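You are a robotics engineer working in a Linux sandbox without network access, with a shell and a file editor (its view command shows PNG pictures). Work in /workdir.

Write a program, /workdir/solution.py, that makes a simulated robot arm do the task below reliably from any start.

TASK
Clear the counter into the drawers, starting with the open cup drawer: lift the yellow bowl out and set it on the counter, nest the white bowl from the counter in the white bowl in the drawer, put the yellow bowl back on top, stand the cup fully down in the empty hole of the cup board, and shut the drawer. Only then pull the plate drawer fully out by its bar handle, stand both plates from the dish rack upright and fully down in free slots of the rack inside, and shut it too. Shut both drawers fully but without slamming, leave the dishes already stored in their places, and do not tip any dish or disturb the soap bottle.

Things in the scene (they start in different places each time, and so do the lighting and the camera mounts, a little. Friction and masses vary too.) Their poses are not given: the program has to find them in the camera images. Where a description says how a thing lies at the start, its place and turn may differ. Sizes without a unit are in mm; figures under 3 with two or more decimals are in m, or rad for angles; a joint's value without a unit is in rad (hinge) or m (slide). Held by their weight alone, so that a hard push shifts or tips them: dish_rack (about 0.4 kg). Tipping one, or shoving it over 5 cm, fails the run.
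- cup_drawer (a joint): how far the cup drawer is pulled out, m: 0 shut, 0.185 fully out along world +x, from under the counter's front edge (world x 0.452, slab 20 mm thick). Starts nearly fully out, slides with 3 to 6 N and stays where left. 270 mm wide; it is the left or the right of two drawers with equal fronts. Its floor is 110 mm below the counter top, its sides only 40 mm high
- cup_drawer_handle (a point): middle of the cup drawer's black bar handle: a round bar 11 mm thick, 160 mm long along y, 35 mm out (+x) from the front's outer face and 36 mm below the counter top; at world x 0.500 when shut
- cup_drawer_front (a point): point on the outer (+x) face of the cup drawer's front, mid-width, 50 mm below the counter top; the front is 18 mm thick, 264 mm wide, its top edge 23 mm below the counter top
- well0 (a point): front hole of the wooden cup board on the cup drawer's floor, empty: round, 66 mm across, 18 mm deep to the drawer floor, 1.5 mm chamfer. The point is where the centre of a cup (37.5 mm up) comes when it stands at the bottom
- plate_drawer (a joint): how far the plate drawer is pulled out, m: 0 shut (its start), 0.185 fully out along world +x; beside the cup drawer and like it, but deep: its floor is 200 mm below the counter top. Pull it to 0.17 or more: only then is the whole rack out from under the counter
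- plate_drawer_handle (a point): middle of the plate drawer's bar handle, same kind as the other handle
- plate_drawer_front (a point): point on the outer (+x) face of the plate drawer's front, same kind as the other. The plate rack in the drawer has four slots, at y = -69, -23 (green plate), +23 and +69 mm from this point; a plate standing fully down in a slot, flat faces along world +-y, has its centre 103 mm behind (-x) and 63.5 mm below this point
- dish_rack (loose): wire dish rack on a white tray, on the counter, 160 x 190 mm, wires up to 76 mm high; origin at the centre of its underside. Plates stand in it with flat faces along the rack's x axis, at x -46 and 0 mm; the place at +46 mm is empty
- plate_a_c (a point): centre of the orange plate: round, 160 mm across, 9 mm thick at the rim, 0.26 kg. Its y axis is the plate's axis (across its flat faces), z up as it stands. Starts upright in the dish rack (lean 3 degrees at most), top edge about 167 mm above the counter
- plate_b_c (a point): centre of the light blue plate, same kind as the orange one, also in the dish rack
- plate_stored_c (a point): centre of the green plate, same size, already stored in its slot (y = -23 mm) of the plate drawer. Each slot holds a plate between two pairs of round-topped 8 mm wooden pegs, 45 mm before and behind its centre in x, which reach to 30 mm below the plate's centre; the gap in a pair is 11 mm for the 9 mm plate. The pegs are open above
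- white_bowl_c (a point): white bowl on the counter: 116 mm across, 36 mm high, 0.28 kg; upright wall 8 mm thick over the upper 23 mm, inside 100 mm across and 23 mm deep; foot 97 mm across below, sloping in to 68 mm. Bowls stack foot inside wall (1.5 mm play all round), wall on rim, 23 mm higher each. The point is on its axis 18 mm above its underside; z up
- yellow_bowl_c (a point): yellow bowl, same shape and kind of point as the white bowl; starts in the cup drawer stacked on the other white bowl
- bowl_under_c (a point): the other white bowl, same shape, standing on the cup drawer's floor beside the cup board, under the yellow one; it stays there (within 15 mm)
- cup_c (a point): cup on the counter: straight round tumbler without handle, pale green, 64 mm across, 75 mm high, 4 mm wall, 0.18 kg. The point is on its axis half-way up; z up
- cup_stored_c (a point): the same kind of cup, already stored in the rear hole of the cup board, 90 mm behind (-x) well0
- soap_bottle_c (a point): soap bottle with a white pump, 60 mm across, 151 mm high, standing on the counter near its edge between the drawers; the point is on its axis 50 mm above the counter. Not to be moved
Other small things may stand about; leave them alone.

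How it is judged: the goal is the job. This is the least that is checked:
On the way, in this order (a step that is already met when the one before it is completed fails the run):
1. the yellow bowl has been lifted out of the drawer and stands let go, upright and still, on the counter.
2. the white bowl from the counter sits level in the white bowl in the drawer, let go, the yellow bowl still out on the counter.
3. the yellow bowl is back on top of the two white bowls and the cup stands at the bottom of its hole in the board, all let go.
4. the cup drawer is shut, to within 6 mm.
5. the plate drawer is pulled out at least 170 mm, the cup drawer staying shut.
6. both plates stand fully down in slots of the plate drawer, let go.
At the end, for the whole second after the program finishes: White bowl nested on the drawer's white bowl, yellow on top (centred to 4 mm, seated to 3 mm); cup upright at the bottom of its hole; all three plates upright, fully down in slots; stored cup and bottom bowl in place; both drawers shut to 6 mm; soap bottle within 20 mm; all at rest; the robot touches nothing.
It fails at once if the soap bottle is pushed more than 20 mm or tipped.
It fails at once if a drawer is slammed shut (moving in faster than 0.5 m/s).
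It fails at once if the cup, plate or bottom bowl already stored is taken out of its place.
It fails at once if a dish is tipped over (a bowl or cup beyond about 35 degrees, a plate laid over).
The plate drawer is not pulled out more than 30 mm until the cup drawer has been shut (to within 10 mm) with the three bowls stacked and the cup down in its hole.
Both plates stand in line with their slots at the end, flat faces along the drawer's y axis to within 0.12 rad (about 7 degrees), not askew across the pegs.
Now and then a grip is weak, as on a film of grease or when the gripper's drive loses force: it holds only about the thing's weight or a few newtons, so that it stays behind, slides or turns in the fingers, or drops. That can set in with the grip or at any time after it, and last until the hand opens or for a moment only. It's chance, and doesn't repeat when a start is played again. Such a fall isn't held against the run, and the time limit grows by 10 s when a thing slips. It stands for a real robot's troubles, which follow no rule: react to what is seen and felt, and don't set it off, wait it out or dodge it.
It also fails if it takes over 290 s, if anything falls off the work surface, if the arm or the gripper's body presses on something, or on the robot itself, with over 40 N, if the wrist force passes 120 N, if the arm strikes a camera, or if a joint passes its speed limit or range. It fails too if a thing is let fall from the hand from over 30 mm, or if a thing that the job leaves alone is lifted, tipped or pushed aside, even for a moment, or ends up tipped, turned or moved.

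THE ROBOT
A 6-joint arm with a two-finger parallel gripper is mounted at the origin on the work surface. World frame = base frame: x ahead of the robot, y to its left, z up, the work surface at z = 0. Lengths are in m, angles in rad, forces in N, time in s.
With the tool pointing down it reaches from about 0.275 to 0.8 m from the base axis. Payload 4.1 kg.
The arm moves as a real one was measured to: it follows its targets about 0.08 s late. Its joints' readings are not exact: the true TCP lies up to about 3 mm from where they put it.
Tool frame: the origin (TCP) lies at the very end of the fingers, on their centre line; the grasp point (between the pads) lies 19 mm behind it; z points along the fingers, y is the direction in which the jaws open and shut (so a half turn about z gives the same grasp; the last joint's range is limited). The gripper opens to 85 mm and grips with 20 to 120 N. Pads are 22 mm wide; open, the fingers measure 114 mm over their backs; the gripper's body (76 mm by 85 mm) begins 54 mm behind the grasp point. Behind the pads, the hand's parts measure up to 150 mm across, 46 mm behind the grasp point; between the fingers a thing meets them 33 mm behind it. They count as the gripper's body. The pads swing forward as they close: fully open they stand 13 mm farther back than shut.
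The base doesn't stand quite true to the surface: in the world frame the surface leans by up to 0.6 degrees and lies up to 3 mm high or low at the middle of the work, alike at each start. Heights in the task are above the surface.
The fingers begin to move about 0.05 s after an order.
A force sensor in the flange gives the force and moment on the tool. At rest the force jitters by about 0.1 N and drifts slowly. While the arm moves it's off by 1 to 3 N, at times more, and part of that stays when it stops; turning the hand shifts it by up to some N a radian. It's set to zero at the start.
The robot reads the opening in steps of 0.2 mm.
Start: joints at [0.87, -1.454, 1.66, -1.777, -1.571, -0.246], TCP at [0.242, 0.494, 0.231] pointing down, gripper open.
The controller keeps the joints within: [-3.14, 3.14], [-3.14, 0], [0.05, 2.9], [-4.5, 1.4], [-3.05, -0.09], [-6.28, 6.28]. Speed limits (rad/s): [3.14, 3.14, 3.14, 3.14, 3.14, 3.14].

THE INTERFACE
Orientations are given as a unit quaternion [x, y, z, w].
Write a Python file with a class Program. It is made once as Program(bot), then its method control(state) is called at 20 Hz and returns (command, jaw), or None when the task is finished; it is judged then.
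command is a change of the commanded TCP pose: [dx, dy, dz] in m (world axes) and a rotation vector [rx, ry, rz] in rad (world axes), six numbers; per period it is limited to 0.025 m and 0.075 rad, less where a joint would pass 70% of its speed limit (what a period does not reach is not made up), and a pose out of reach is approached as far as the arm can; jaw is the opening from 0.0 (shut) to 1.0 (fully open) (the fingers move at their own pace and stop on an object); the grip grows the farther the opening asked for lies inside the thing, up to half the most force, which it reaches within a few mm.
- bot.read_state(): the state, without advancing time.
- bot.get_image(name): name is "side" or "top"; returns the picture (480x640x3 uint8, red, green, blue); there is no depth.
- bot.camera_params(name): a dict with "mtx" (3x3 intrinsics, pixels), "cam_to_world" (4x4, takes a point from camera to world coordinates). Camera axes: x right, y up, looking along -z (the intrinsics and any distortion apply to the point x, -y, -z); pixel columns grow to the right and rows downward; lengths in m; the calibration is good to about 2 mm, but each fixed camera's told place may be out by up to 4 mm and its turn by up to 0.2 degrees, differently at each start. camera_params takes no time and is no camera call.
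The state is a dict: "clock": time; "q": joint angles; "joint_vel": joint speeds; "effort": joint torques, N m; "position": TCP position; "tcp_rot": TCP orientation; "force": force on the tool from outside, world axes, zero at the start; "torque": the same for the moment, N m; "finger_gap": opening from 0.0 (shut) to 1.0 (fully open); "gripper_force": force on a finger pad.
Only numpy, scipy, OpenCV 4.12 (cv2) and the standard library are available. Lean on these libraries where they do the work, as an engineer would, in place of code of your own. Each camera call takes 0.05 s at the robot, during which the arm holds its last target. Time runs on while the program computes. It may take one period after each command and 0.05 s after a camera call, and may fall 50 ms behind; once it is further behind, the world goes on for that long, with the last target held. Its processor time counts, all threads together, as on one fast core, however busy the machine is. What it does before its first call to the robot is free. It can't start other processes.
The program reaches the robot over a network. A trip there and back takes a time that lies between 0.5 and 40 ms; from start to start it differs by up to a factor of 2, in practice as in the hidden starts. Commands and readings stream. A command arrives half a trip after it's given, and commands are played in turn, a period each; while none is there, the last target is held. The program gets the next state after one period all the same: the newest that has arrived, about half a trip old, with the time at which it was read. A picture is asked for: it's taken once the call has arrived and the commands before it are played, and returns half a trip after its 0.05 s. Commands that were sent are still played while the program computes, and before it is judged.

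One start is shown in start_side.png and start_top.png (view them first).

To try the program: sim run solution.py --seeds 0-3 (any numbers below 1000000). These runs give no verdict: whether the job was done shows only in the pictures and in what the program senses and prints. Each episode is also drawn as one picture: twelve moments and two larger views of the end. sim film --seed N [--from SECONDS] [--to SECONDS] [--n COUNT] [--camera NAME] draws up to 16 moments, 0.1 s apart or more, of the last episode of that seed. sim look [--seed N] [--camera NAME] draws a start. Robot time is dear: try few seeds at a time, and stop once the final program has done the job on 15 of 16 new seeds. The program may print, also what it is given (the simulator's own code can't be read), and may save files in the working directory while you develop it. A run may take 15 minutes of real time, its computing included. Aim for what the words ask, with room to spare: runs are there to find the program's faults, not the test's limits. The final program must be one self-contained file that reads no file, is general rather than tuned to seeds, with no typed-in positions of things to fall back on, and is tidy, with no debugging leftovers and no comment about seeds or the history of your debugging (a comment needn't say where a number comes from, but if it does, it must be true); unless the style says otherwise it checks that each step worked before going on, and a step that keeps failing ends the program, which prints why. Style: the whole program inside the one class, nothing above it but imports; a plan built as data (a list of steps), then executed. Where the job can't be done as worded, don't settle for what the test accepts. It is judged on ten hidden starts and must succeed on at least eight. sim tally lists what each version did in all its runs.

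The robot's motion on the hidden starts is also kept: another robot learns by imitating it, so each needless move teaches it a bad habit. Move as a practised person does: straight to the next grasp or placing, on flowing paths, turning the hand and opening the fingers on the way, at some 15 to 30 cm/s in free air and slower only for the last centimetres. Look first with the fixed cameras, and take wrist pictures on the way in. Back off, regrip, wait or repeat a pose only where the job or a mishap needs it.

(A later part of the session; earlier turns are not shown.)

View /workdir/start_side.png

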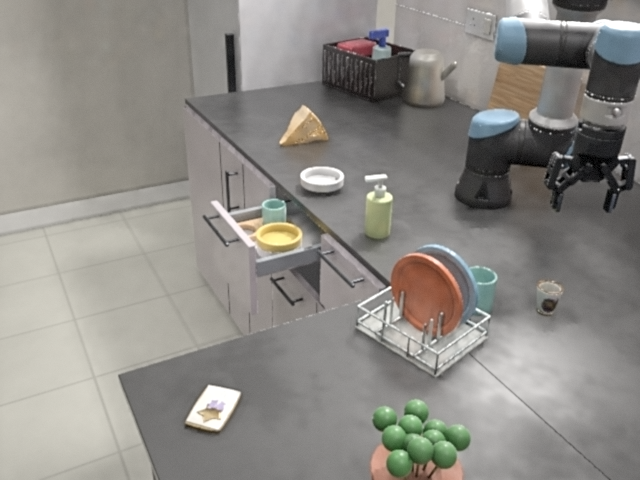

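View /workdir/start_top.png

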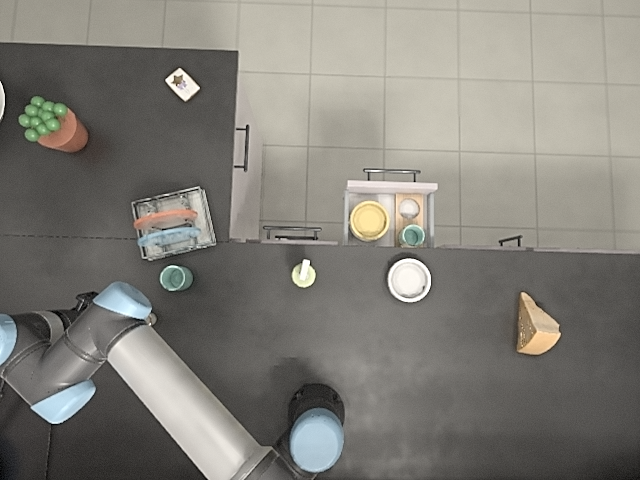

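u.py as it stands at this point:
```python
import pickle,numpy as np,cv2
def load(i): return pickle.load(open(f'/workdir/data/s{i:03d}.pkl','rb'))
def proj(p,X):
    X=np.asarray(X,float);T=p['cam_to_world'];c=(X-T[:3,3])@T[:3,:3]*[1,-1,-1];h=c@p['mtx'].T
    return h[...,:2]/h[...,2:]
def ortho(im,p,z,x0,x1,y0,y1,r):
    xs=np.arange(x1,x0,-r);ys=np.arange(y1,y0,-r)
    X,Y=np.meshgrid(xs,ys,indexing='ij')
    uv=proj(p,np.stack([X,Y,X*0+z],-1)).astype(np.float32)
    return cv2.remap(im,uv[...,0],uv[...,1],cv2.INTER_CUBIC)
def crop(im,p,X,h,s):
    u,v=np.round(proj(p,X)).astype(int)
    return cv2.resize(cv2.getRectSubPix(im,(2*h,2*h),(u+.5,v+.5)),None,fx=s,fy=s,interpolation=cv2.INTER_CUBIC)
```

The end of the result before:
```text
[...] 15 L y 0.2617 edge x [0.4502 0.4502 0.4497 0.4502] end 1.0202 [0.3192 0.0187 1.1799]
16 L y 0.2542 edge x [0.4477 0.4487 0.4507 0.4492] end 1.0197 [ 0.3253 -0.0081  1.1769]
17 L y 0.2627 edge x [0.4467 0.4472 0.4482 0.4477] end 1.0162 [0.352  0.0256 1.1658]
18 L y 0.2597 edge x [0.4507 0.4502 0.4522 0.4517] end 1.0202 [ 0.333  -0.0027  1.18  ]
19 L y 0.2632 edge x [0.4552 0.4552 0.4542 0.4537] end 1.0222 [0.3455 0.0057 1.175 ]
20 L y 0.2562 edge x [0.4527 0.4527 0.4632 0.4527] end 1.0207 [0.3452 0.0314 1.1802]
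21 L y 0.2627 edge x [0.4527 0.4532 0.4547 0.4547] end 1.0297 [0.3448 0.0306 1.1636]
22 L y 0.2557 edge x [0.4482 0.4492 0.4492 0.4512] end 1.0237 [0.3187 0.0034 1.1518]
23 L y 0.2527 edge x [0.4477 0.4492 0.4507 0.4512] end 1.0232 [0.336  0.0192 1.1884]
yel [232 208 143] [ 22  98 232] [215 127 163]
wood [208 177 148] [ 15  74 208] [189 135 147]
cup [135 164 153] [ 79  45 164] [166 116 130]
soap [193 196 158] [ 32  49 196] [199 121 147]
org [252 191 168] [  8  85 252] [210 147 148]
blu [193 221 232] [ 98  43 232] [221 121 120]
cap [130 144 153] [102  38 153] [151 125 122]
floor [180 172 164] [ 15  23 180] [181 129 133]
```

```bash
cd /workdir; cat > e2.py <<'E'
from u import *
F=dict(yel=(.5,.5,-1),cup=(-1,.7,.3),org=(1,-1,0),blu=(-1,0,1),soap=(0,1,-1))
rows=[]
for i in (3,15,22):
    d=load(i);im=d['top'][0].astype(np.float32)[140:330,100:480]
    rows.append(np.hstack([np.clip(128+2.5*im@np.array(f,np.float32),0,255) for k,f in F.items() if k in('yel','cup','org','blu')]))
cv2.imwrite('pics/z.png',np.vstack(rows))
ims=[]
for i,X in ((3,(.56,.4,.08)),(15,(.56,.45,.08)),(22,(.56,.42,.08)),(10,(.52,.45,.08)),(18,(.56,.4,.08)),(8,(.56,.36,.08)),(13,(.37,.4,0)),(16,(.33,-.28,0))):
    d=load(i);ims.append(crop(d['top'][0],d['top_p'],X,45,5))
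cv2.imwrite('pics/z2.png',np.vstack([np.hstack(ims[:4]),np.hstack(ims[4:])])[...,::-1])
E
python3 e2.py
```

View /workdir/pics/z.png

View /workdir/pics/z2.png

```text
[ WARN:0@0.016] global loadsave.cpp:1063 imwrite_ Unsupported depth image for selected encoder is fallbacked to CV_8U.
```

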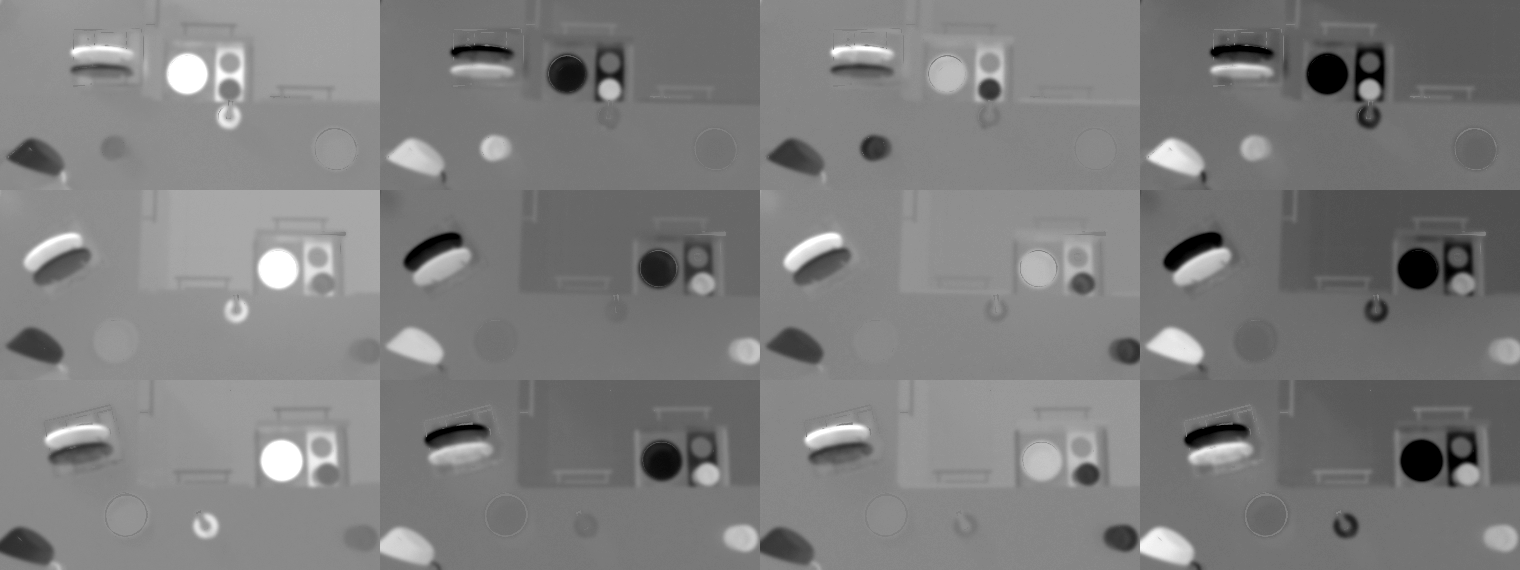

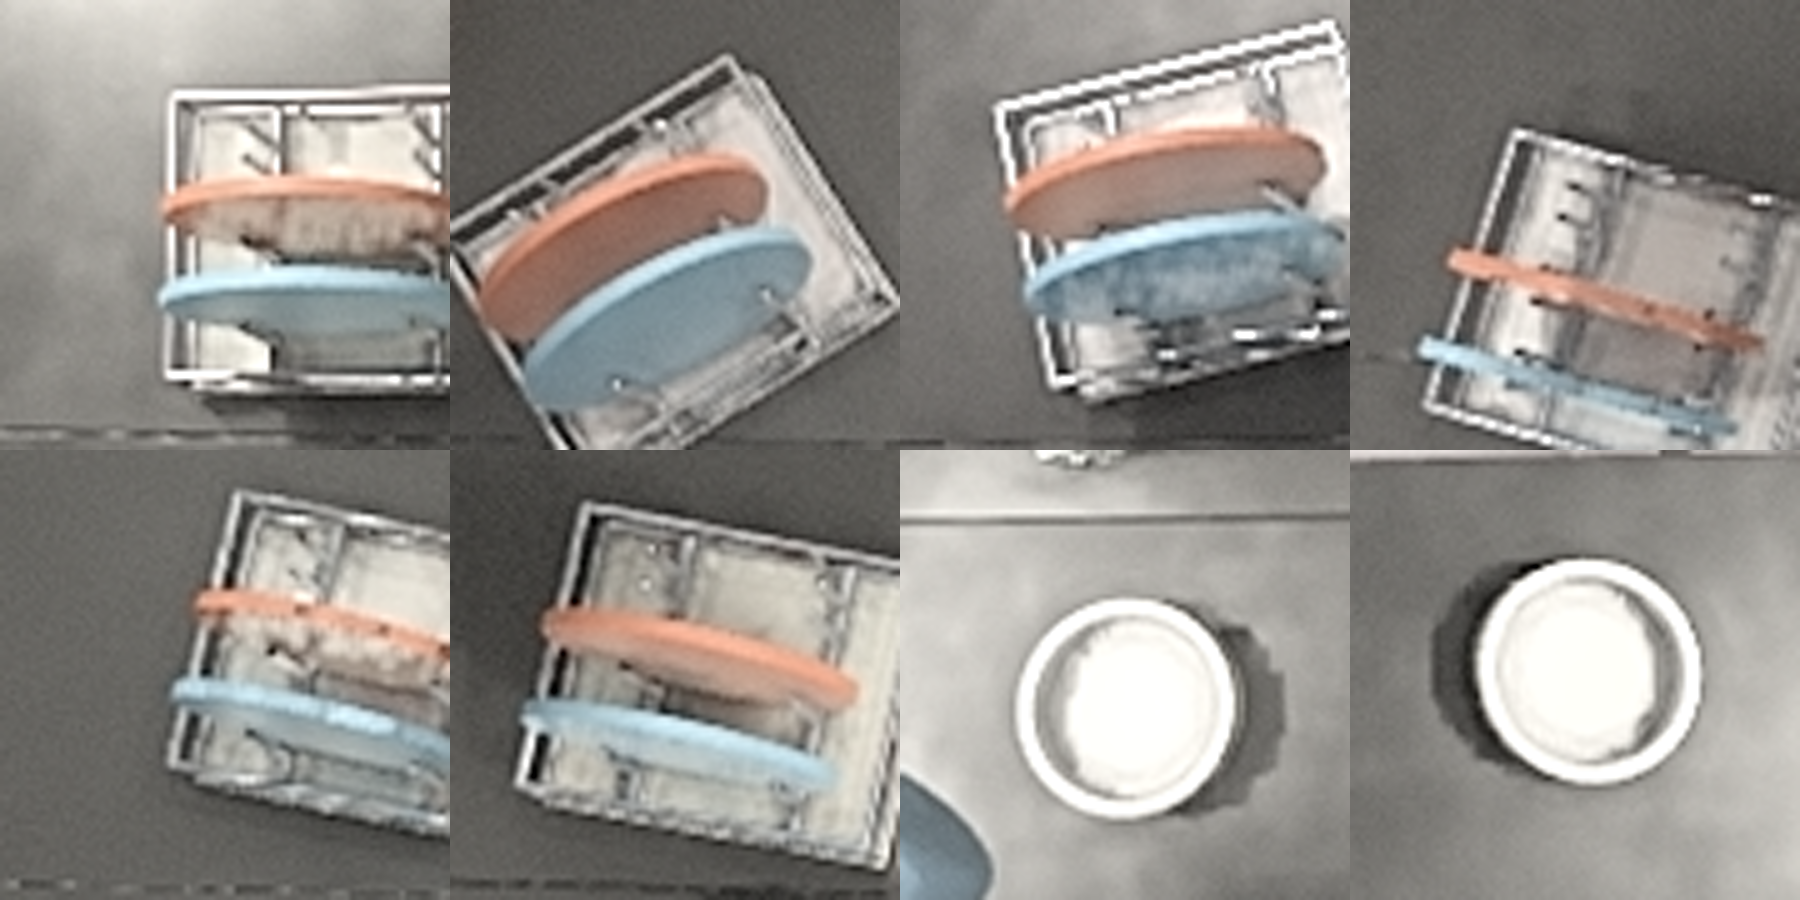

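```bash
cd /workdir; cat > part_head.py <<'E'
import cv2
import numpy as np
from scipy.ndimage import map_coordinates
from scipy.optimize import least_squares
from scipy.spatial.transform import Rotation


class Program:
    DT = 0.05

    # Furniture and dishes, m.
    EDGE_X = 0.452
    BAR_SHUT_X, BAR_Z, BAR_RADIUS, BAR_OUT = 0.500, -0.036, 0.0055, 0.035
    TRAVEL = 0.185
    CUP_FLOOR = -0.110
    BOWL_R, BOWL_WALL_R, BOWL_H, BOWL_STEP = 0.058, 0.054, 0.036, 0.023
    CUP_R, CUP_H = 0.032, 0.075
    WELL_R, WELL_DEPTH, WELL_PITCH = 0.033, 0.018, 0.090
    SOAP_R, SOAP_H = 0.030, 0.151
    PLATE_R, PLATE_T = 0.080, 0.009
    RACK_PLATE_Z, SLOT_PLATE_Z, SLOT_BEHIND = 0.087, -0.1135, 0.103

    # Per colour: OpenCV hue range, least saturation, and the RGB weights that make it stand out.
    COLOURS = {
        "yellow": ((19, 29), 70, (0.5, 0.5, -1.0)),
        "soap": ((30, 48), 35, (0.0, 1.0, -1.0)),
        "cup": ((68, 92), 35, (-1.0, 1.0, 0.0)),
        "orange": ((2, 12), 70, (1.0, -1.0, 0.0)),
        "blue": ((94, 108), 35, (-1.0, 0.0, 1.0)),
        "wood": ((10, 18), 50, (1.0, 0.0, -1.0)),
        "white": (None, None, (0.3, 0.4, 0.3)),
    }

E
cat > part_vis.py <<'E'
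    # ------------------------------------------------------------------ cameras

    def snap(self, *names):
        """Take white-balanced pictures."""
        for name in names:
            image = self.bot.get_image(name).astype(np.float32)
            sample = image[::8, ::8].reshape(-1, 3) + 1.0
            self.images[name] = image / np.median(sample / sample.mean(1, keepdims=True), 0).astype(np.float32)

    def project(self, cam, points):
        matrix, pose = self.cams[cam]
        h = ((np.asarray(points) - pose[:3, 3]) @ pose[:3, :3] * (1, -1, -1)) @ matrix.T
        return h[..., :2] / h[..., 2:]

    def channel(self, cam, colour):
        return self.images[cam] @ np.float32(self.COLOURS[colour][2])

    def mask(self, cam, colour):
        (low, high), saturation, _ = self.COLOURS[colour]
        hsv = cv2.cvtColor(cv2.convertScaleAbs(self.images[cam]), cv2.COLOR_RGB2HSV)
        return cv2.inRange(hsv, (low, saturation, 50), (high, 255, 255)).astype(np.float32) / 255

    def plan_view(self, image, z, box, step):
        """Resample a top picture on the level z over box (x0, x1, y0, y1); also returns each cell's xy."""
        xy = np.stack(np.meshgrid(np.arange(box[0], box[1], step), np.arange(box[2], box[3], step),
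                                  indexing="ij"), -1)
        uv = self.project("top", np.dstack([xy, np.full(xy.shape[:2], z)]))
        return cv2.remap(image, uv.astype(np.float32), None, cv2.INTER_LINEAR), xy

    @staticmethod
    def sample(image, uv):
        return map_coordinates(image, [uv[..., 1], uv[..., 0]], order=1, mode="nearest")

    @staticmethod
    def steepest_fall(profiles, offsets):
        """Where each profile falls most steeply, and by how much per unit of offset."""
        step = offsets[1] - offsets[0]
        fall = cv2.GaussianBlur(-np.gradient(profiles, step, axis=1), (9, 1), 1.5)
        k = fall.argmax(1)
        inside = (k > 0) & (k < len(offsets) - 1)
        k = np.clip(k, 1, len(offsets) - 2)
        a, b, c = (fall[np.arange(len(k)), k + i] for i in (-1, 0, 1))
        shift = np.clip(0.5 * (a - c) / np.minimum(a - 2 * b + c, -1e-6), -1, 1)
        return offsets[k] + shift * step, b * inside

    # ------------------------------------------------------------------ shapes and fitting

    @staticmethod
    def cylinder(xy, radius, *levels):
        turn = np.linspace(0, 2 * np.pi, 60, endpoint=False)
        ring = np.column_stack([xy[0] + radius * np.cos(turn), xy[1] + radius * np.sin(turn)])
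        return np.vstack([np.column_stack([ring, np.full(len(ring), z)]) for z in levels])

    def bowl_shape(self, xy, base):
        rim = base + self.BOWL_H
        return self.cylinder(xy, self.BOWL_R, rim - self.BOWL_STEP, rim)

    def cup_shape(self, xy, base):
        return self.cylinder(xy, self.CUP_R, base, base + self.CUP_H)

    def plate_shape(self, centre, yaw, lean):
        """Rim of a standing plate whose axis points along yaw."""
        disc = self.cylinder((0, 0), self.PLATE_R, -self.PLATE_T / 2, self.PLATE_T / 2)[:, ::-1]
        return Rotation.from_euler("yz", (lean, yaw)).apply(disc) + centre

    def outline(self, cam, channel, points, reach, keep=None):
        """Find the edge near a convex shape's outline: the normals, and how far along them the edge lies."""
        uv = self.project(cam, points)
        hull = cv2.convexHull(uv.astype(np.float32), returnPoints=False)[:, 0]
        start, side = uv[hull], uv[np.roll(hull, -1)] - uv[hull]
        length = np.linalg.norm(side, axis=1) + 1e-9
        run = np.cumsum(length)
        along = np.arange(0.5, run[-1], 1.5)
        k = np.searchsorted(run, along)
        spots = start[k] + side[k] * (1 - (run[k] - along) / length[k])[:, None]
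        normals = side[k][:, ::-1] * (1, -1) / length[k, None]
        if keep is not None:
            kept = keep(points[hull[k]])
            spots, normals = spots[kept], normals[kept]
        offsets = np.arange(-reach, reach + 0.01, 0.33)
        found, fall = self.steepest_fall(
            self.sample(channel, spots[:, None] + normals[:, None] * offsets[:, None]), offsets)
        clear = fall > max(2.5, 0.25 * np.percentile(fall, 75))
        return normals[clear], ((spots * normals).sum(1) + found)[clear], len(spots)

    def fit(self, shape, guess, spread, colour, cams=("top",), keep=None, hole=False, reaches=(4, 2.5, 2)):
        """Fit shape(parameters) to its outline; returns them and the share of the outline that agrees."""
        guess, spread = np.asarray(guess, float), np.asarray(spread, float)
        channels = {cam: self.channel(cam, colour) * (-1 if hole else 1) for cam in cams}
        x = np.zeros(len(guess) + 1)
        for reach in reaches:
            points = shape(guess + x[:-1] * spread)
            edges = {cam: self.outline(cam, channels[cam], points, reach, keep) for cam in cams}

            def misfit(x):
                points = shape(guess + x[:-1] * spread)
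                blur = 0.1 * x[-1]
                return np.concatenate([(self.project(cam, points) @ normals.T).max(0) + blur - where
                                       for cam, (normals, where, _) in edges.items()] + [0.3 * x])

            x = least_squares(misfit, x, loss="cauchy", f_scale=0.5, max_nfev=8, ftol=1e-3).x
        agreeing = (np.abs(misfit(x)[:-len(x)]) < 0.8).sum()
        return guess + x[:-1] * spread, agreeing / sum(count for _, _, count in edges.values())

    # ------------------------------------------------------------------ finding things

    def blob(self, colour, radius, z, box):
        """Centre of the disc on level z that is fullest of the colour, and how full it is."""
        step = 0.003
        view, xy = self.plan_view(self.mask("top", colour), z, box, step)
        disc = cv2.getStructuringElement(cv2.MORPH_ELLIPSE, (2 * round(radius / step) + 1,) * 2)
        score = cv2.filter2D(view, -1, disc / disc.sum(), borderType=cv2.BORDER_CONSTANT)
        return xy[score > 0.97 * score.max() - 1e-6].mean(0), score.max()

    def rings(self, radius, z, box, count):
        """Likeliest centres of a light disc on level z."""
        step = 0.003
        margin = radius + 3 * step
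        wide = (box[0] - margin, box[1] + margin, box[2] - margin, box[3] + margin)
        view, xy = self.plan_view(self.channel("top", "white"), z, wide, step)
        slopes = np.gradient(cv2.GaussianBlur(view, (0, 0), 0.8))
        size = np.hypot(*slopes) + 5
        half = round(margin / step)
        grid = np.mgrid[-half:half + 1, -half:half + 1].astype(np.float32)
        r = np.hypot(*grid) + 1e-6
        band = np.exp(-0.5 * (r - radius / step) ** 2)
        score = -sum(cv2.filter2D(slope / size, -1, band * axis / r) for slope, axis in zip(slopes, grid))
        score, xy = score[half:-half, half:-half], xy[half:-half, half:-half]
        peaks = np.flatnonzero(score == cv2.dilate(score, np.ones((9, 9))))
        return xy.reshape(-1, 2)[peaks[np.argsort(-score.ravel()[peaks])[:count]]]

    def find_bowl(self, colour, base, box):
        """Centre of a bowl standing on level base, and the share of its outline seen."""
        z = base + self.BOWL_H - self.BOWL_STEP / 2
        if colour == "white":
            guesses = self.rings(self.BOWL_R, z, box, 2)
        else:
            guesses = [self.blob(colour, self.BOWL_R, z, box)[0]]
        return max((self.fit(lambda p: self.bowl_shape(p, base), guess, (0.01, 0.01), colour)
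                    for guess in guesses), key=lambda result: result[1])

    def find_cup(self, base, box):
        guess, _ = self.blob("cup", self.CUP_R, base + self.CUP_H / 2, box)
        return self.fit(lambda p: self.cup_shape(p, base), guess, (0.01, 0.01), "cup")

    def find_soap(self, box):
        shoulder = 0.1
        guess, _ = self.blob("soap", self.SOAP_R, shoulder / 2, box)
        return self.fit(lambda p: self.cylinder(p, self.SOAP_R, 0, shoulder), guess, (0.01, 0.01), "soap")

    def find_well(self, guess):
        top = self.CUP_FLOOR + self.WELL_DEPTH
        return self.fit(lambda p: self.cylinder(p, self.WELL_R, top - self.WELL_DEPTH / 2), guess,
                        (0.005, 0.005), "wood", hole=True)

    def find_bar(self, box):
        """Middle of the dark bar handle within box, and its contrast."""
        step, half = 0.001, 0.080
        wide = (box[0] - 0.012, box[1] + 0.012, box[2] - half - 0.012, box[3] + half + 0.012)
        view, xy = self.plan_view(np.log(self.channel("top", "white") + 20), self.BAR_Z, wide, step)
        line = np.minimum(np.roll(view, 9, 0), np.roll(view, -9, 0)) - cv2.blur(view, (1, 7))
        line = np.clip(line, 0, 0.5)
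        kernel = np.concatenate([-np.ones(10), np.ones(round(2 * half / step) + 1), -np.ones(10)])
        score = cv2.filter2D(line, -1, kernel[None] / len(kernel), borderType=cv2.BORDER_CONSTANT)
        i, j = np.unravel_index(score[12:-12, 92:-92].argmax(), (len(score) - 24, score.shape[1] - 184))
        i, j = i + 12, j + 92
        offsets = np.arange(-10, 11)
        across = view[:, j - 50:j + 51].mean(1)
        along = view[i - 2:i + 3].mean(0)
        ends, _ = self.steepest_fall(-np.array([across[i + 4 + offsets[3:-3]], across[i - 4 - offsets[3:-3]]]),
                                     offsets[3:-3])
        tips, _ = self.steepest_fall(-np.array([along[j + 80 + offsets], along[j - 80 - offsets]]), offsets)
        return xy[i, j] + 0.5 * step * np.array([ends[0] - ends[1], tips[0] - tips[1]]), score[i, j]

    def find_plate(self, colour, z, box):
        """Centre, yaw and lean of a plate standing with its centre near level z, and the share seen."""
        view, xy = self.plan_view(self.mask("top", colour), z + self.PLATE_R / 2, box, 0.002)
        count, labels, stats, _ = cv2.connectedComponentsWithStats((view > 0.5).astype(np.uint8))
        if count < 2:
            return None, 0.0
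        cells = xy[labels == 1 + stats[1:, cv2.CC_STAT_AREA].argmax()]
        axis = np.linalg.svd(cells - cells.mean(0), full_matrices=False)[2][-1]
        yaw = np.arctan(axis[1] / axis[0])
        guess = np.array([*cells.mean(0), z, yaw, 0.0])
        for cams, reaches in ((("top",), (7, 4)), (("top", "side"), (4, 2.5, 2))):
            guess, seen = self.fit(lambda p: self.plate_shape(p[:3], p[3], p[4]), guess,
                                   (0.01, 0.01, 0.001, 0.1, 0.01), colour, cams,
                                   keep=lambda points: points[:, 2] > z - 0.035, reaches=reaches)
        return guess, seen

    # ------------------------------------------------------------------ calibration

    def align_top_camera(self):
        """Shift and turn the top camera so that it sees the counter's front edge where it is."""
        step = 0.0005
        view, xy = self.plan_view(self.channel("top", "white"), 0.0,
                                  (self.EDGE_X - 0.012, self.EDGE_X + 0.012, -0.7, 0.22), step)
        found, rise = self.steepest_fall(-view.T[::10].copy(), xy[:, 0, 0])
        clear = rise > 0.5 * np.median(rise)
        y, off = xy[0, ::10, 1][clear], found[clear] - self.EDGE_X
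        shift, slope = least_squares(lambda p: p[0] + p[1] * y - off, (np.median(off), 0.0),
                                     loss="cauchy", f_scale=0.0005).x
        pose = self.cams["top"][1]
        pose[:3, :3] = Rotation.from_euler("z", slope).as_matrix() @ pose[:3, :3]
        pose[0, 3] -= shift + slope * pose[1, 3]

    def align_side_camera(self, landmarks):
        """Shift the side camera so that it agrees with the top camera on (points, colour) landmarks."""
        pose = self.cams["side"][1]
        across = pose[:3, :2].T
        fits = [self.fit(lambda p: points + p @ across, (0, 0), (0.01, 0.01), colour, ("side",), reaches=(7, 3, 2))
                for points, colour in landmarks]
        shifts, seen = zip(*fits)
        pose[:3, 3] -= np.average(shifts, 0, np.array(seen) ** 4 + 1e-9) @ across
        return fits

E
cat > t_vis.py <<'E'
from u import *
import time,sys
np.set_printoptions(precision=4,suppress=True,linewidth=200)
exec(open('part_head.py').read()+open('part_vis.py').read())
class B:
    def __init__(s,d): s.d=d
    def get_image(s,n): return s.d[n][0]
ims=[]
for i in range(24):
    d=load(i);P=Program();P.bot=B(d);P.images={};P.cams={n:(d[n+'_p']['mtx'],d[n+'_p']['cam_to_world'].copy()) for n in('top','side')}
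    t=time.process_time()
    P.snap('top','side');P.align_top_camera()
    C=(.15,.45,-.5,.55)
    w=P.find_bowl('white',0,C);c=P.find_cup(0,C);s=P.find_soap(C)
    y=P.find_bowl('yellow',-.087,(.46,.66,-.4,.3));sc=P.find_cup(-.11,(.455,.66,-.4,.3));we=P.find_well(sc[0]+[.09,0])
    b1=P.find_bar((.64,.7,-.3,.2));b2=P.find_bar((.495,.505,-.3,.2))
    f=P.align_side_camera([(P.cup_shape(c[0],0),'cup'),(P.cylinder(s[0],.03,0,.1),'soap'),(P.bowl_shape(y[0],-.087),'yellow')])
    pl=[P.find_plate(k,.087,(.42,.75,.2,.62)) for k in('orange','blue')]
    t=time.process_time()-t
    r=lambda a:'%s %.2f'%(a[0],a[1])
    print(i,'t%.2f'%t,'w',r(w),'c',r(c),'s',r(s),'b1',r(b1),'b2',r(b2))
    print('   y-b',y[0]-b1[0],'%.2f'%y[1],'sc-b',sc[0]-b1[0],'%.2f'%sc[1],'we-b',we[0]-b1[0],'%.2f'%we[1],'db %.4f'%(b1[0][1]-b2[0][1]),'side',*map(r,f))
    a,b=pl[0][0],pl[1][0];n=np.array([np.cos(a[3]),np.sin(a[3])]);dd=(b-a)[:2]
    print('   pl',*map(r,pl),'sep %.4f along %.4f'%(dd@n,dd@[-n[1],n[0]]))
E
python3 t_vis.py
```

```text
0 t0.16 w [0.3843 0.4066] 0.76 c [ 0.3972 -0.1828] 0.91 s [0.3817 0.0316] 0.60 b1 [ 0.6801 -0.2054] 0.39 b2 [0.5013 0.0968] 0.38
   y-b [-0.1431  0.0621] 0.82 sc-b [-0.1884 -0.066 ] 0.76 we-b [-0.0991 -0.0647] 0.65 db -0.3022 side [ 0.0016 -0.0003] 0.99 [-0.0012  0.0042] 0.68 [ 0.0027 -0.0007] 0.79
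   pl [ 0.5172  0.4249  0.0938  0.0091 -0.0048] 0.64 [0.562  0.4247 0.0914 0.0168 0.0075] 0.92 sep 0.0447 along -0.0006
1 t0.14 w [0.2945 0.3685] 0.93 c [ 0.3857 -0.2285] 0.81 s [0.3616 0.0326] 0.60 b1 [0.68   0.0967] 0.38 b2 [ 0.5004 -0.192 ] 0.40
   y-b [-0.1421  0.0468] 0.82 sc-b [-0.1875 -0.0753] 0.40 we-b [-0.0997 -0.0754] 0.78 db 0.2887 side [-0.0017  0.002 ] 1.00 [0.0007 0.005 ] 0.77 [0.0006 0.0055] 0.61
   pl [ 0.5039  0.4152  0.0923 -0.2221  0.0041] 0.71 [ 0.5492  0.4046  0.0913 -0.2229 -0.0082] 0.92 sep 0.0465 along -0.0003
2 t0.14 w [ 0.3641 -0.2753] 1.00 c [0.3939 0.3573] 0.80 s [0.3655 0.0285] 0.72 b1 [ 0.6814 -0.2045] 0.41 b2 [0.5015 0.08  ] 0.32
   y-b [-0.1456  0.0601] 0.78 sc-b [-0.1891 -0.0678] 0.85 we-b [-0.1008 -0.0652] 0.45 db -0.2845 side [-0.0049 -0.0013] 0.56 [-0.007  -0.0026] 0.74 [-0.0036 -0.0073] 0.74
   pl [ 0.5331  0.3569  0.0884 -0.0451  0.0031] 0.22 [ 0.4881  0.3679  0.0858  0.0355 -0.0136] 0.34 sep -0.0454 along 0.0089
3 t0.15 w [ 0.3289 -0.2769] 1.00 c [0.3173 0.3104] 0.90 s [0.4043 0.0058] 0.75 b1 [0.6815 0.0716] 0.33 b2 [ 0.5011 -0.2116] 0.41
   y-b [-0.1464  0.0611] 0.63 sc-b [-0.1893 -0.0624] 0.69 we-b [-0.1006 -0.062 ] 0.80 db 0.2832 side [0.0028 0.0052] 0.98 [0.0053 0.0029] 0.78 [0.0003 0.0018] 0.36
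   pl [ 0.5648  0.3061  0.0872 -0.0971 -0.0482] 0.24 [ 0.517   0.3439  0.0888  0.0484 -0.0124] 0.77 sep -0.0512 along 0.0330
4 t0.13 w [ 0.3353 -0.3   ] 0.97 c [0.3332 0.349 ] 0.93 s [ 0.4077 -0.0152] 0.60 b1 [ 0.6801 -0.2036] 0.39 b2 [0.5034 0.0967] 0.23
   y-b [-0.142   0.0604] 0.79 sc-b [-0.1883 -0.0666] 0.74 we-b [-0.1003 -0.0644] 0.93 db -0.3002 side [-0.0015  0.0035] 0.86 [0.0012 0.0001] 0.61 [ 0.0002 -0.0035] 0.73
   pl [ 0.6962  0.6125  0.087  -1.5708  0.    ] 0.00 [ 0.5256  0.3356  0.0878 -0.0003  0.0076] 0.81 sep 0.2768 along -0.1707
5 t0.15 w [ 0.3321 -0.3429] 1.00 c [0.3797 0.2061] 0.79 s [ 0.3894 -0.0084] 0.60 b1 [0.6801 0.0787] 0.38 b2 [ 0.5005 -0.2015] 0.39
   y-b [-0.1452  0.0596] 0.71 sc-b [-0.189  -0.0664] 0.74 we-b [-0.0992 -0.0665] 0.80 db 0.2801 side [-0.0019  0.003 ] 0.69 [ 0.0018 -0.0003] 0.71 [-0.0002  0.0001] 0.28
   pl [ 0.5779  0.3337  0.0903  0.189  -0.0073] 0.93 [0.5321 0.3244 0.0898 0.1775 0.0049] 0.80 sep -0.0467 along -0.0005
6 t0.15 w [0.3919 0.4095] 0.89 c [ 0.3754 -0.3956] 0.80 s [ 0.3727 -0.0665] 0.56 b1 [0.6807 0.0974] 0.38 b2 [ 0.5012 -0.2153] 0.38
   y-b [-0.1429  0.0467] 0.82 sc-b [-0.1903 -0.079 ] 0.73 we-b [-0.0991 -0.0785] 0.76 db 0.3127 side [ 0.0047 -0.0035] 0.94 [ 0.0018 -0.0008] 0.69 [0.0041 0.0008] 0.58
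   pl [ 0.5702  0.3747  0.0932 -0.0433 -0.0012] 0.93 [ 0.523   0.3763  0.0918 -0.0469  0.0042] 0.83 sep -0.0473 along -0.0005
7 t0.15 w [0.3855 0.2935] 0.94 c [ 0.3491 -0.4035] 1.00 s [0.3677 0.0367] 0.48 b1 [0.6798 0.0766] 0.40 b2 [ 0.5008 -0.2021] 0.40
   y-b [-0.1401  0.0626] 0.88 sc-b [-0.1871 -0.065 ] 0.73 we-b [-0.0974 -0.0644] 0.67 db 0.2787 side [-0.0021 -0.0013] 0.97 [-0.0004  0.0014] 0.71 [0.     0.0019] 0.25
   pl [0.5696 0.3323 0.092  0.0083 0.0007] 0.86 [ 0.5249  0.3319  0.0929  0.0087 -0.0137] 0.71 sep -0.0447 along -0.0000
8 t0.15 w [0.3779 0.2976] 1.00 c [ 0.3797 -0.2501] 0.75 s [0.3723 0.0029] 0.72 b1 [0.68 0.1 ] 0.39 b2 [ 0.5029 -0.2012] 0.16
   y-b [-0.1454  0.046 ] 0.64 sc-b [-0.19   -0.0824] 0.74 we-b [-0.0999 -0.0801] 0.44 db 0.3012 side [0.0006 0.0051] 0.75 [0.0014 0.0086] 0.79 [0.0025 0.0049] 0.20
   pl [ 0.5637  0.3434  0.0878 -0.161  -0.004 ] 0.87 [ 0.516   0.3488  0.0869 -0.1624  0.0165] 0.75 sep -0.0480 along -0.0024
9 t0.15 w [0.3248 0.3476] 0.88 c [ 0.3548 -0.3693] 1.00 s [ 0.3663 -0.0044] 0.54 b1 [0.6808 0.068 ] 0.37 b2 [ 0.5007 -0.2046] 0.40
   y-b [-0.1442  0.0745] 0.75 sc-b [-0.19   -0.0484] 0.72 we-b [-0.0997 -0.0481] 0.64 db 0.2726 side [-0.0039 -0.0082] 0.96 [-0.0029 -0.0033] 0.64 [ 0.0023 -0.0033] 0.56
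   pl [ 0.5138  0.4347  0.0973 -0.0091 -0.0071] 0.80 [ 0.4669  0.4333  0.0961 -0.0128  0.0033] 0.79 sep -0.0469 along -0.0017
10 t0.14 w [ 0.352  -0.3037] 0.91 c [0.3464 0.2729] 0.71 s [ 0.3608 -0.033 ] 0.22 b1 [0.68   0.0707] 0.31 b2 [ 0.5003 -0.2075] 0.36
   y-b [-0.145   0.0728] 0.83 sc-b [-0.1891 -0.0552] 0.80 we-b [-0.1007 -0.055 ] 0.82 db 0.2783 side [0.0018 0.0026] 0.33 [ 0.0036 -0.0007] 0.77 [0.0034 0.0003] 0.65
   pl [ 0.4771  0.4247  0.0899 -0.2461 -0.0073] 0.94 [ 0.4291  0.4343  0.0892 -0.2524  0.004 ] 0.79 sep -0.0489 along -0.0024
11 t0.16 w [0.3768 0.3895] 0.87 c [ 0.3921 -0.3745] 0.84 s [ 0.4032 -0.0394] 0.65 b1 [ 0.6823 -0.2219] 0.29 b2 [0.5033 0.059 ] 0.30
   y-b [-0.1431  0.0797] 0.80 sc-b [-0.1916 -0.0497] 0.70 we-b [-0.1026 -0.0474] 0.76 db -0.2809 side [-0.0039 -0.0007] 0.97 [0.0001 0.0032] 0.74 [-0.0037  0.0017] 0.81
   pl [0.5223 0.3509 0.0941 0.0524 0.0072] 0.72 [0.5669 0.3522 0.0912 0.0409 0.0088] 0.85 sep 0.0447 along -0.0010
12 t0.16 w [0.3521 0.318 ] 1.00 c [ 0.3517 -0.2934] 0.84 s [ 0.3887 -0.0178] 0.57 b1 [ 0.6796 -0.1968] 0.40 b2 [0.5007 0.0823] 0.40
   y-b [-0.1417  0.0607] 0.71 sc-b [-0.1882 -0.0672] 0.65 we-b [-0.0997 -0.0642] 0.80 db -0.2792 side [-0.006   0.0014] 0.93 [-0.0072  0.005 ] 0.70 [-0.0032  0.0023] 0.79
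   pl [ 0.5366  0.43    0.0989 -0.0066 -0.0073] 0.80 [ 0.4881  0.4259  0.0938 -0.0065 -0.0004] 0.68 sep -0.0485 along -0.0044
13 t0.16 w [0.3476 0.3899] 0.96 c [ 0.3302 -0.2805] 0.98 s [ 0.3782 -0.    ] 0.56 b1 [0.6768 0.0745] 0.25 b2 [ 0.501  -0.1995] 0.30
   y-b [-0.1387  0.067 ] 0.82 sc-b [-0.1848 -0.0619] 0.76 we-b [-0.0958 -0.0618] 0.84 db 0.2740 side [0.0023 0.0029] 0.96 [-0.0009  0.0059] 0.76 [0.0011 0.0069] 0.41
   pl [0.5359 0.3472 0.093  0.2539 0.0061] 0.83 [0.5812 0.3591 0.0933 0.2597 0.0046] 0.84 sep 0.0468 along 0.0001
14 t0.16 w [ 0.3656 -0.4313] 0.77 c [0.3357 0.2888] 0.92 s [0.3927 0.0091] 0.58 b1 [ 0.6792 -0.2014] 0.40 b2 [0.5005 0.0859] 0.40
   y-b [-0.1414  0.06  ] 0.77 sc-b [-0.1793 -0.0804] 0.56 we-b [-0.0998 -0.0662] 0.49 db -0.2873 side [-0.0046  0.0057] 0.95 [-0.0067  0.0049] 0.67 [-0.0017  0.0024] 0.84
   pl [ 0.5263  0.3682  0.0895 -0.2308 -0.0123] 0.84 [ 0.5704  0.3582  0.0901 -0.2402  0.0001] 0.86 sep 0.0452 along 0.0004
15 t0.17 w [0.3175 0.3124] 1.00 c [ 0.3015 -0.3547] 0.92 s [ 0.4004 -0.0131] 0.69 b1 [ 0.6767 -0.1982] 0.39 b2 [0.5003 0.084 ] 0.40
   y-b [-0.1445  0.0661] 0.65 sc-b [-0.1758 -0.0806] 0.52 we-b [-0.097  -0.0636] 0.24 db -0.2822 side [ 0.0045 -0.0005] 0.96 [0.0061 0.001 ] 0.74 [-0.0007  0.0022] 0.81
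   pl [0.5448 0.4688 0.0933 0.5916 0.0042] 0.96 [0.5056 0.4422 0.091  0.5876 0.0099] 0.74 sep -0.0473 along -0.0003
16 t0.16 w [ 0.3339 -0.2814] 1.00 c [0.362  0.3132] 0.98 s [ 0.3863 -0.0101] 0.69 b1 [0.6807 0.0784] 0.39 b2 [ 0.5004 -0.1942] 0.37
   y-b [-0.1462  0.0631] 0.90 sc-b [-0.1884 -0.0653] 0.76 we-b [-0.0996 -0.0645] 0.71 db 0.2726 side [-0.0041  0.0046] 0.87 [-0.0063  0.0044] 0.71 [-0.0006  0.002 ] 0.44
   pl [ 0.5253  0.3531  0.0882 -0.0535 -0.0231] 0.78 [ 0.5704  0.3512  0.0899 -0.054  -0.0043] 0.89 sep 0.0451 along 0.0005
17 t0.17 w [ 0.3675 -0.4318] 1.00 c [0.3574 0.33  ] 0.84 s [ 0.3644 -0.0247] 0.45 b1 [ 0.6799 -0.204 ] 0.39 b2 [0.5007 0.0787] 0.32
   y-b [-0.1428  0.061 ] 0.86 sc-b [-0.1889 -0.0651] 0.80 we-b [-0.0994 -0.0641] 0.65 db -0.2827 side [-0.0029  0.0092] 0.99 [-0.004  0.002] 0.69 [-0.0023  0.0049] 0.93
   pl [ 0.5693  0.3591  0.0905  0.1586 -0.014 ] 0.96 [ 0.5236  0.3509  0.0904  0.1606 -0.0009] 0.80 sep -0.0465 along -0.0010
18 t0.15 w [ 0.3177 -0.2899] 0.99 c [0.381  0.2725] 0.69 s [ 0.3779 -0.0012] 0.76 b1 [ 0.68   -0.1988] 0.39 b2 [0.5005 0.0872] 0.39
   y-b [-0.1434  0.0602] 0.83 sc-b [-0.1889 -0.0666] 0.74 we-b [-0.1003 -0.065 ] 0.89 db -0.2861 side [0.0016 0.0004] 0.98 [-0.0013 -0.0009] 0.72 [ 0.0016 -0.0043] 0.68
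   pl [0.696  0.6128 0.087  1.5561 0.    ] 0.00 [ 0.5301  0.3413  0.0891 -0.1788  0.0054] 0.80 sep -0.2739 along 0.1619
19 t0.16 w [ 0.3503 -0.2853] 0.99 c [0.3824 0.4   ] 1.00 s [0.3561 0.0114] 0.50 b1 [0.6804 0.0819] 0.40 b2 [ 0.5005 -0.1969] 0.38
   y-b [-0.144  0.063] 0.89 sc-b [-0.1875 -0.0652] 0.78 we-b [-0.0994 -0.0641] 0.91 db 0.2788 side [-0.0054  0.0068] 0.95 [-0.0085  0.0041] 0.68 [-0.0033  0.0028] 0.27
   pl [0.5764 0.3593 0.0892 0.029  0.0001] 0.57 [ 0.5313  0.3585  0.0884  0.0267 -0.0118] 0.77 sep -0.0451 along 0.0005
20 t0.16 w [0.3223 0.3743] 0.97 c [ 0.3638 -0.4138] 0.86 s [ 0.3402 -0.0197] 0.48 b1 [0.6788 0.0863] 0.38 b2 [ 0.5019 -0.2085] 0.28
   y-b [-0.1432  0.0525] 0.89 sc-b [-0.1897 -0.0752] 0.71 we-b [-0.1005 -0.0745] 0.69 db 0.2948 side [-0.004  -0.0025] 0.96 [-0.0076  0.0029] 0.83 [-0.0057  0.0019] 0.37
   pl [ 0.5663  0.3359  0.0913  0.0537 -0.0003] 0.89 [0.5202 0.3322 0.0925 0.0674 0.0084] 0.71 sep -0.0462 along -0.0013
21 t0.16 w [ 0.3885 -0.2654] 0.91 c [0.3145 0.3391] 0.97 s [ 0.4023 -0.0034] 0.50 b1 [ 0.6814 -0.1978] 0.40 b2 [0.4985 0.0685] 0.32
   y-b [-0.1407  0.0615] 0.78 sc-b [-0.1895 -0.0666] 0.74 we-b [-0.1004 -0.0658] 0.58 db -0.2662 side [-0.0019  0.0062] 0.94 [0.0024 0.0017] 0.66 [0.0039 0.0012] 0.71
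   pl [ 0.5661  0.3373  0.0881 -0.0202  0.007 ] 0.86 [ 0.5208  0.3373  0.0887 -0.0119 -0.0032] 0.82 sep -0.0452 along -0.0009
22 t0.15 w [0.3774 0.279 ] 1.00 c [ 0.3134 -0.3327] 0.98 s [0.3433 0.0632] 0.44 b1 [ 0.6807 -0.2079] 0.41 b2 [0.4981 0.0702] 0.19
   y-b [-0.1438  0.0615] 0.88 sc-b [-0.1893 -0.0659] 0.65 we-b [-0.1    -0.0648] 0.46 db -0.2781 side [0.0023 0.0004] 0.99 [-0.0003  0.0032] 0.78 [0.0042 0.002 ] 0.83
   pl [ 0.5764  0.3925  0.0911  0.2338 -0.004 ] 0.89 [0.5318 0.3805 0.0918 0.2392 0.0059] 0.75 sep -0.0461 along -0.0013
23 t0.17 w [ 0.2947 -0.3394] 0.80 c [0.3898 0.2949] 0.95 s [0.3359 0.0447] 0.56 b1 [0.6795 0.0791] 0.40 b2 [ 0.4985 -0.2056] 0.39
   y-b [-0.1406  0.0627] 0.83 sc-b [-0.1869 -0.0649] 0.78 we-b [-0.0985 -0.0641] 0.73 db 0.2847 side [-0.0006  0.0062] 0.34 [-0.0041  0.0064] 0.73 [0.0013 0.0054] 0.66
   pl [ 0.4811  0.4392  0.0893 -0.1121 -0.0174] 0.83 [ 0.5284  0.4362  0.0964 -0.0793  0.0008] 0.04 sep 0.0474 along 0.0022
```

```bash
cd /workdir; cat > e3.py <<'E'
from u import *
exec(open('part_head.py').read()+open('part_vis.py').read())
class B:
    def __init__(s,d): s.d=d
    def get_image(s,n): return s.d[n][0]
def mk(i):
    d=load(i);P=Program();P.bot=B(d);P.images={};P.cams={n:(d[n+'_p']['mtx'],d[n+'_p']['cam_to_world'].copy()) for n in('top','side')}
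    P.snap('top','side');P.align_top_camera();return P
if __name__=='__main__':
  R=[]
  for i in (2,3,4,18,23):
    P=mk(i);b=(.42,.75,.2,.62)
    v=P.plan_view(P.images['top'],.127,b,.001)[0]
    m=P.plan_view(np.dstack([P.mask('top','orange')*255,P.mask('top','cup')*255,P.mask('top','blue')*255]),.127,b,.001)[0]
    h=cv2.cvtColor(cv2.convertScaleAbs(v),cv2.COLOR_RGB2HSV);k=(v[...,0]-v[...,1])>25
    print(np.percentile(h[k],[5,50,95],axis=0).T)
    R.append(np.vstack([v,m]))
  cv2.imwrite('pics/z.png',cv2.convertScaleAbs(np.hstack(R))[...,::-1])
E
python3 e3.py
```

View /workdir/pics/z.png

```text
[[  6.   7.   8.]
 [ 41.  69.  97.]
 [122. 185. 242.]]
[[  7.   8.   9.]
 [ 46.  70. 108.]
 [ 88. 195. 244.]]
[[  5.   6.   8.]
 [ 41.  67. 105.]
 [ 99. 201. 236.]]
[[  6.   8.   8.]
 [ 43.  70. 104.]
 [107. 211. 233.]]
[[  6.   7.   8.]
 [ 59.  80. 100.]
 [119. 174. 233.]]
```

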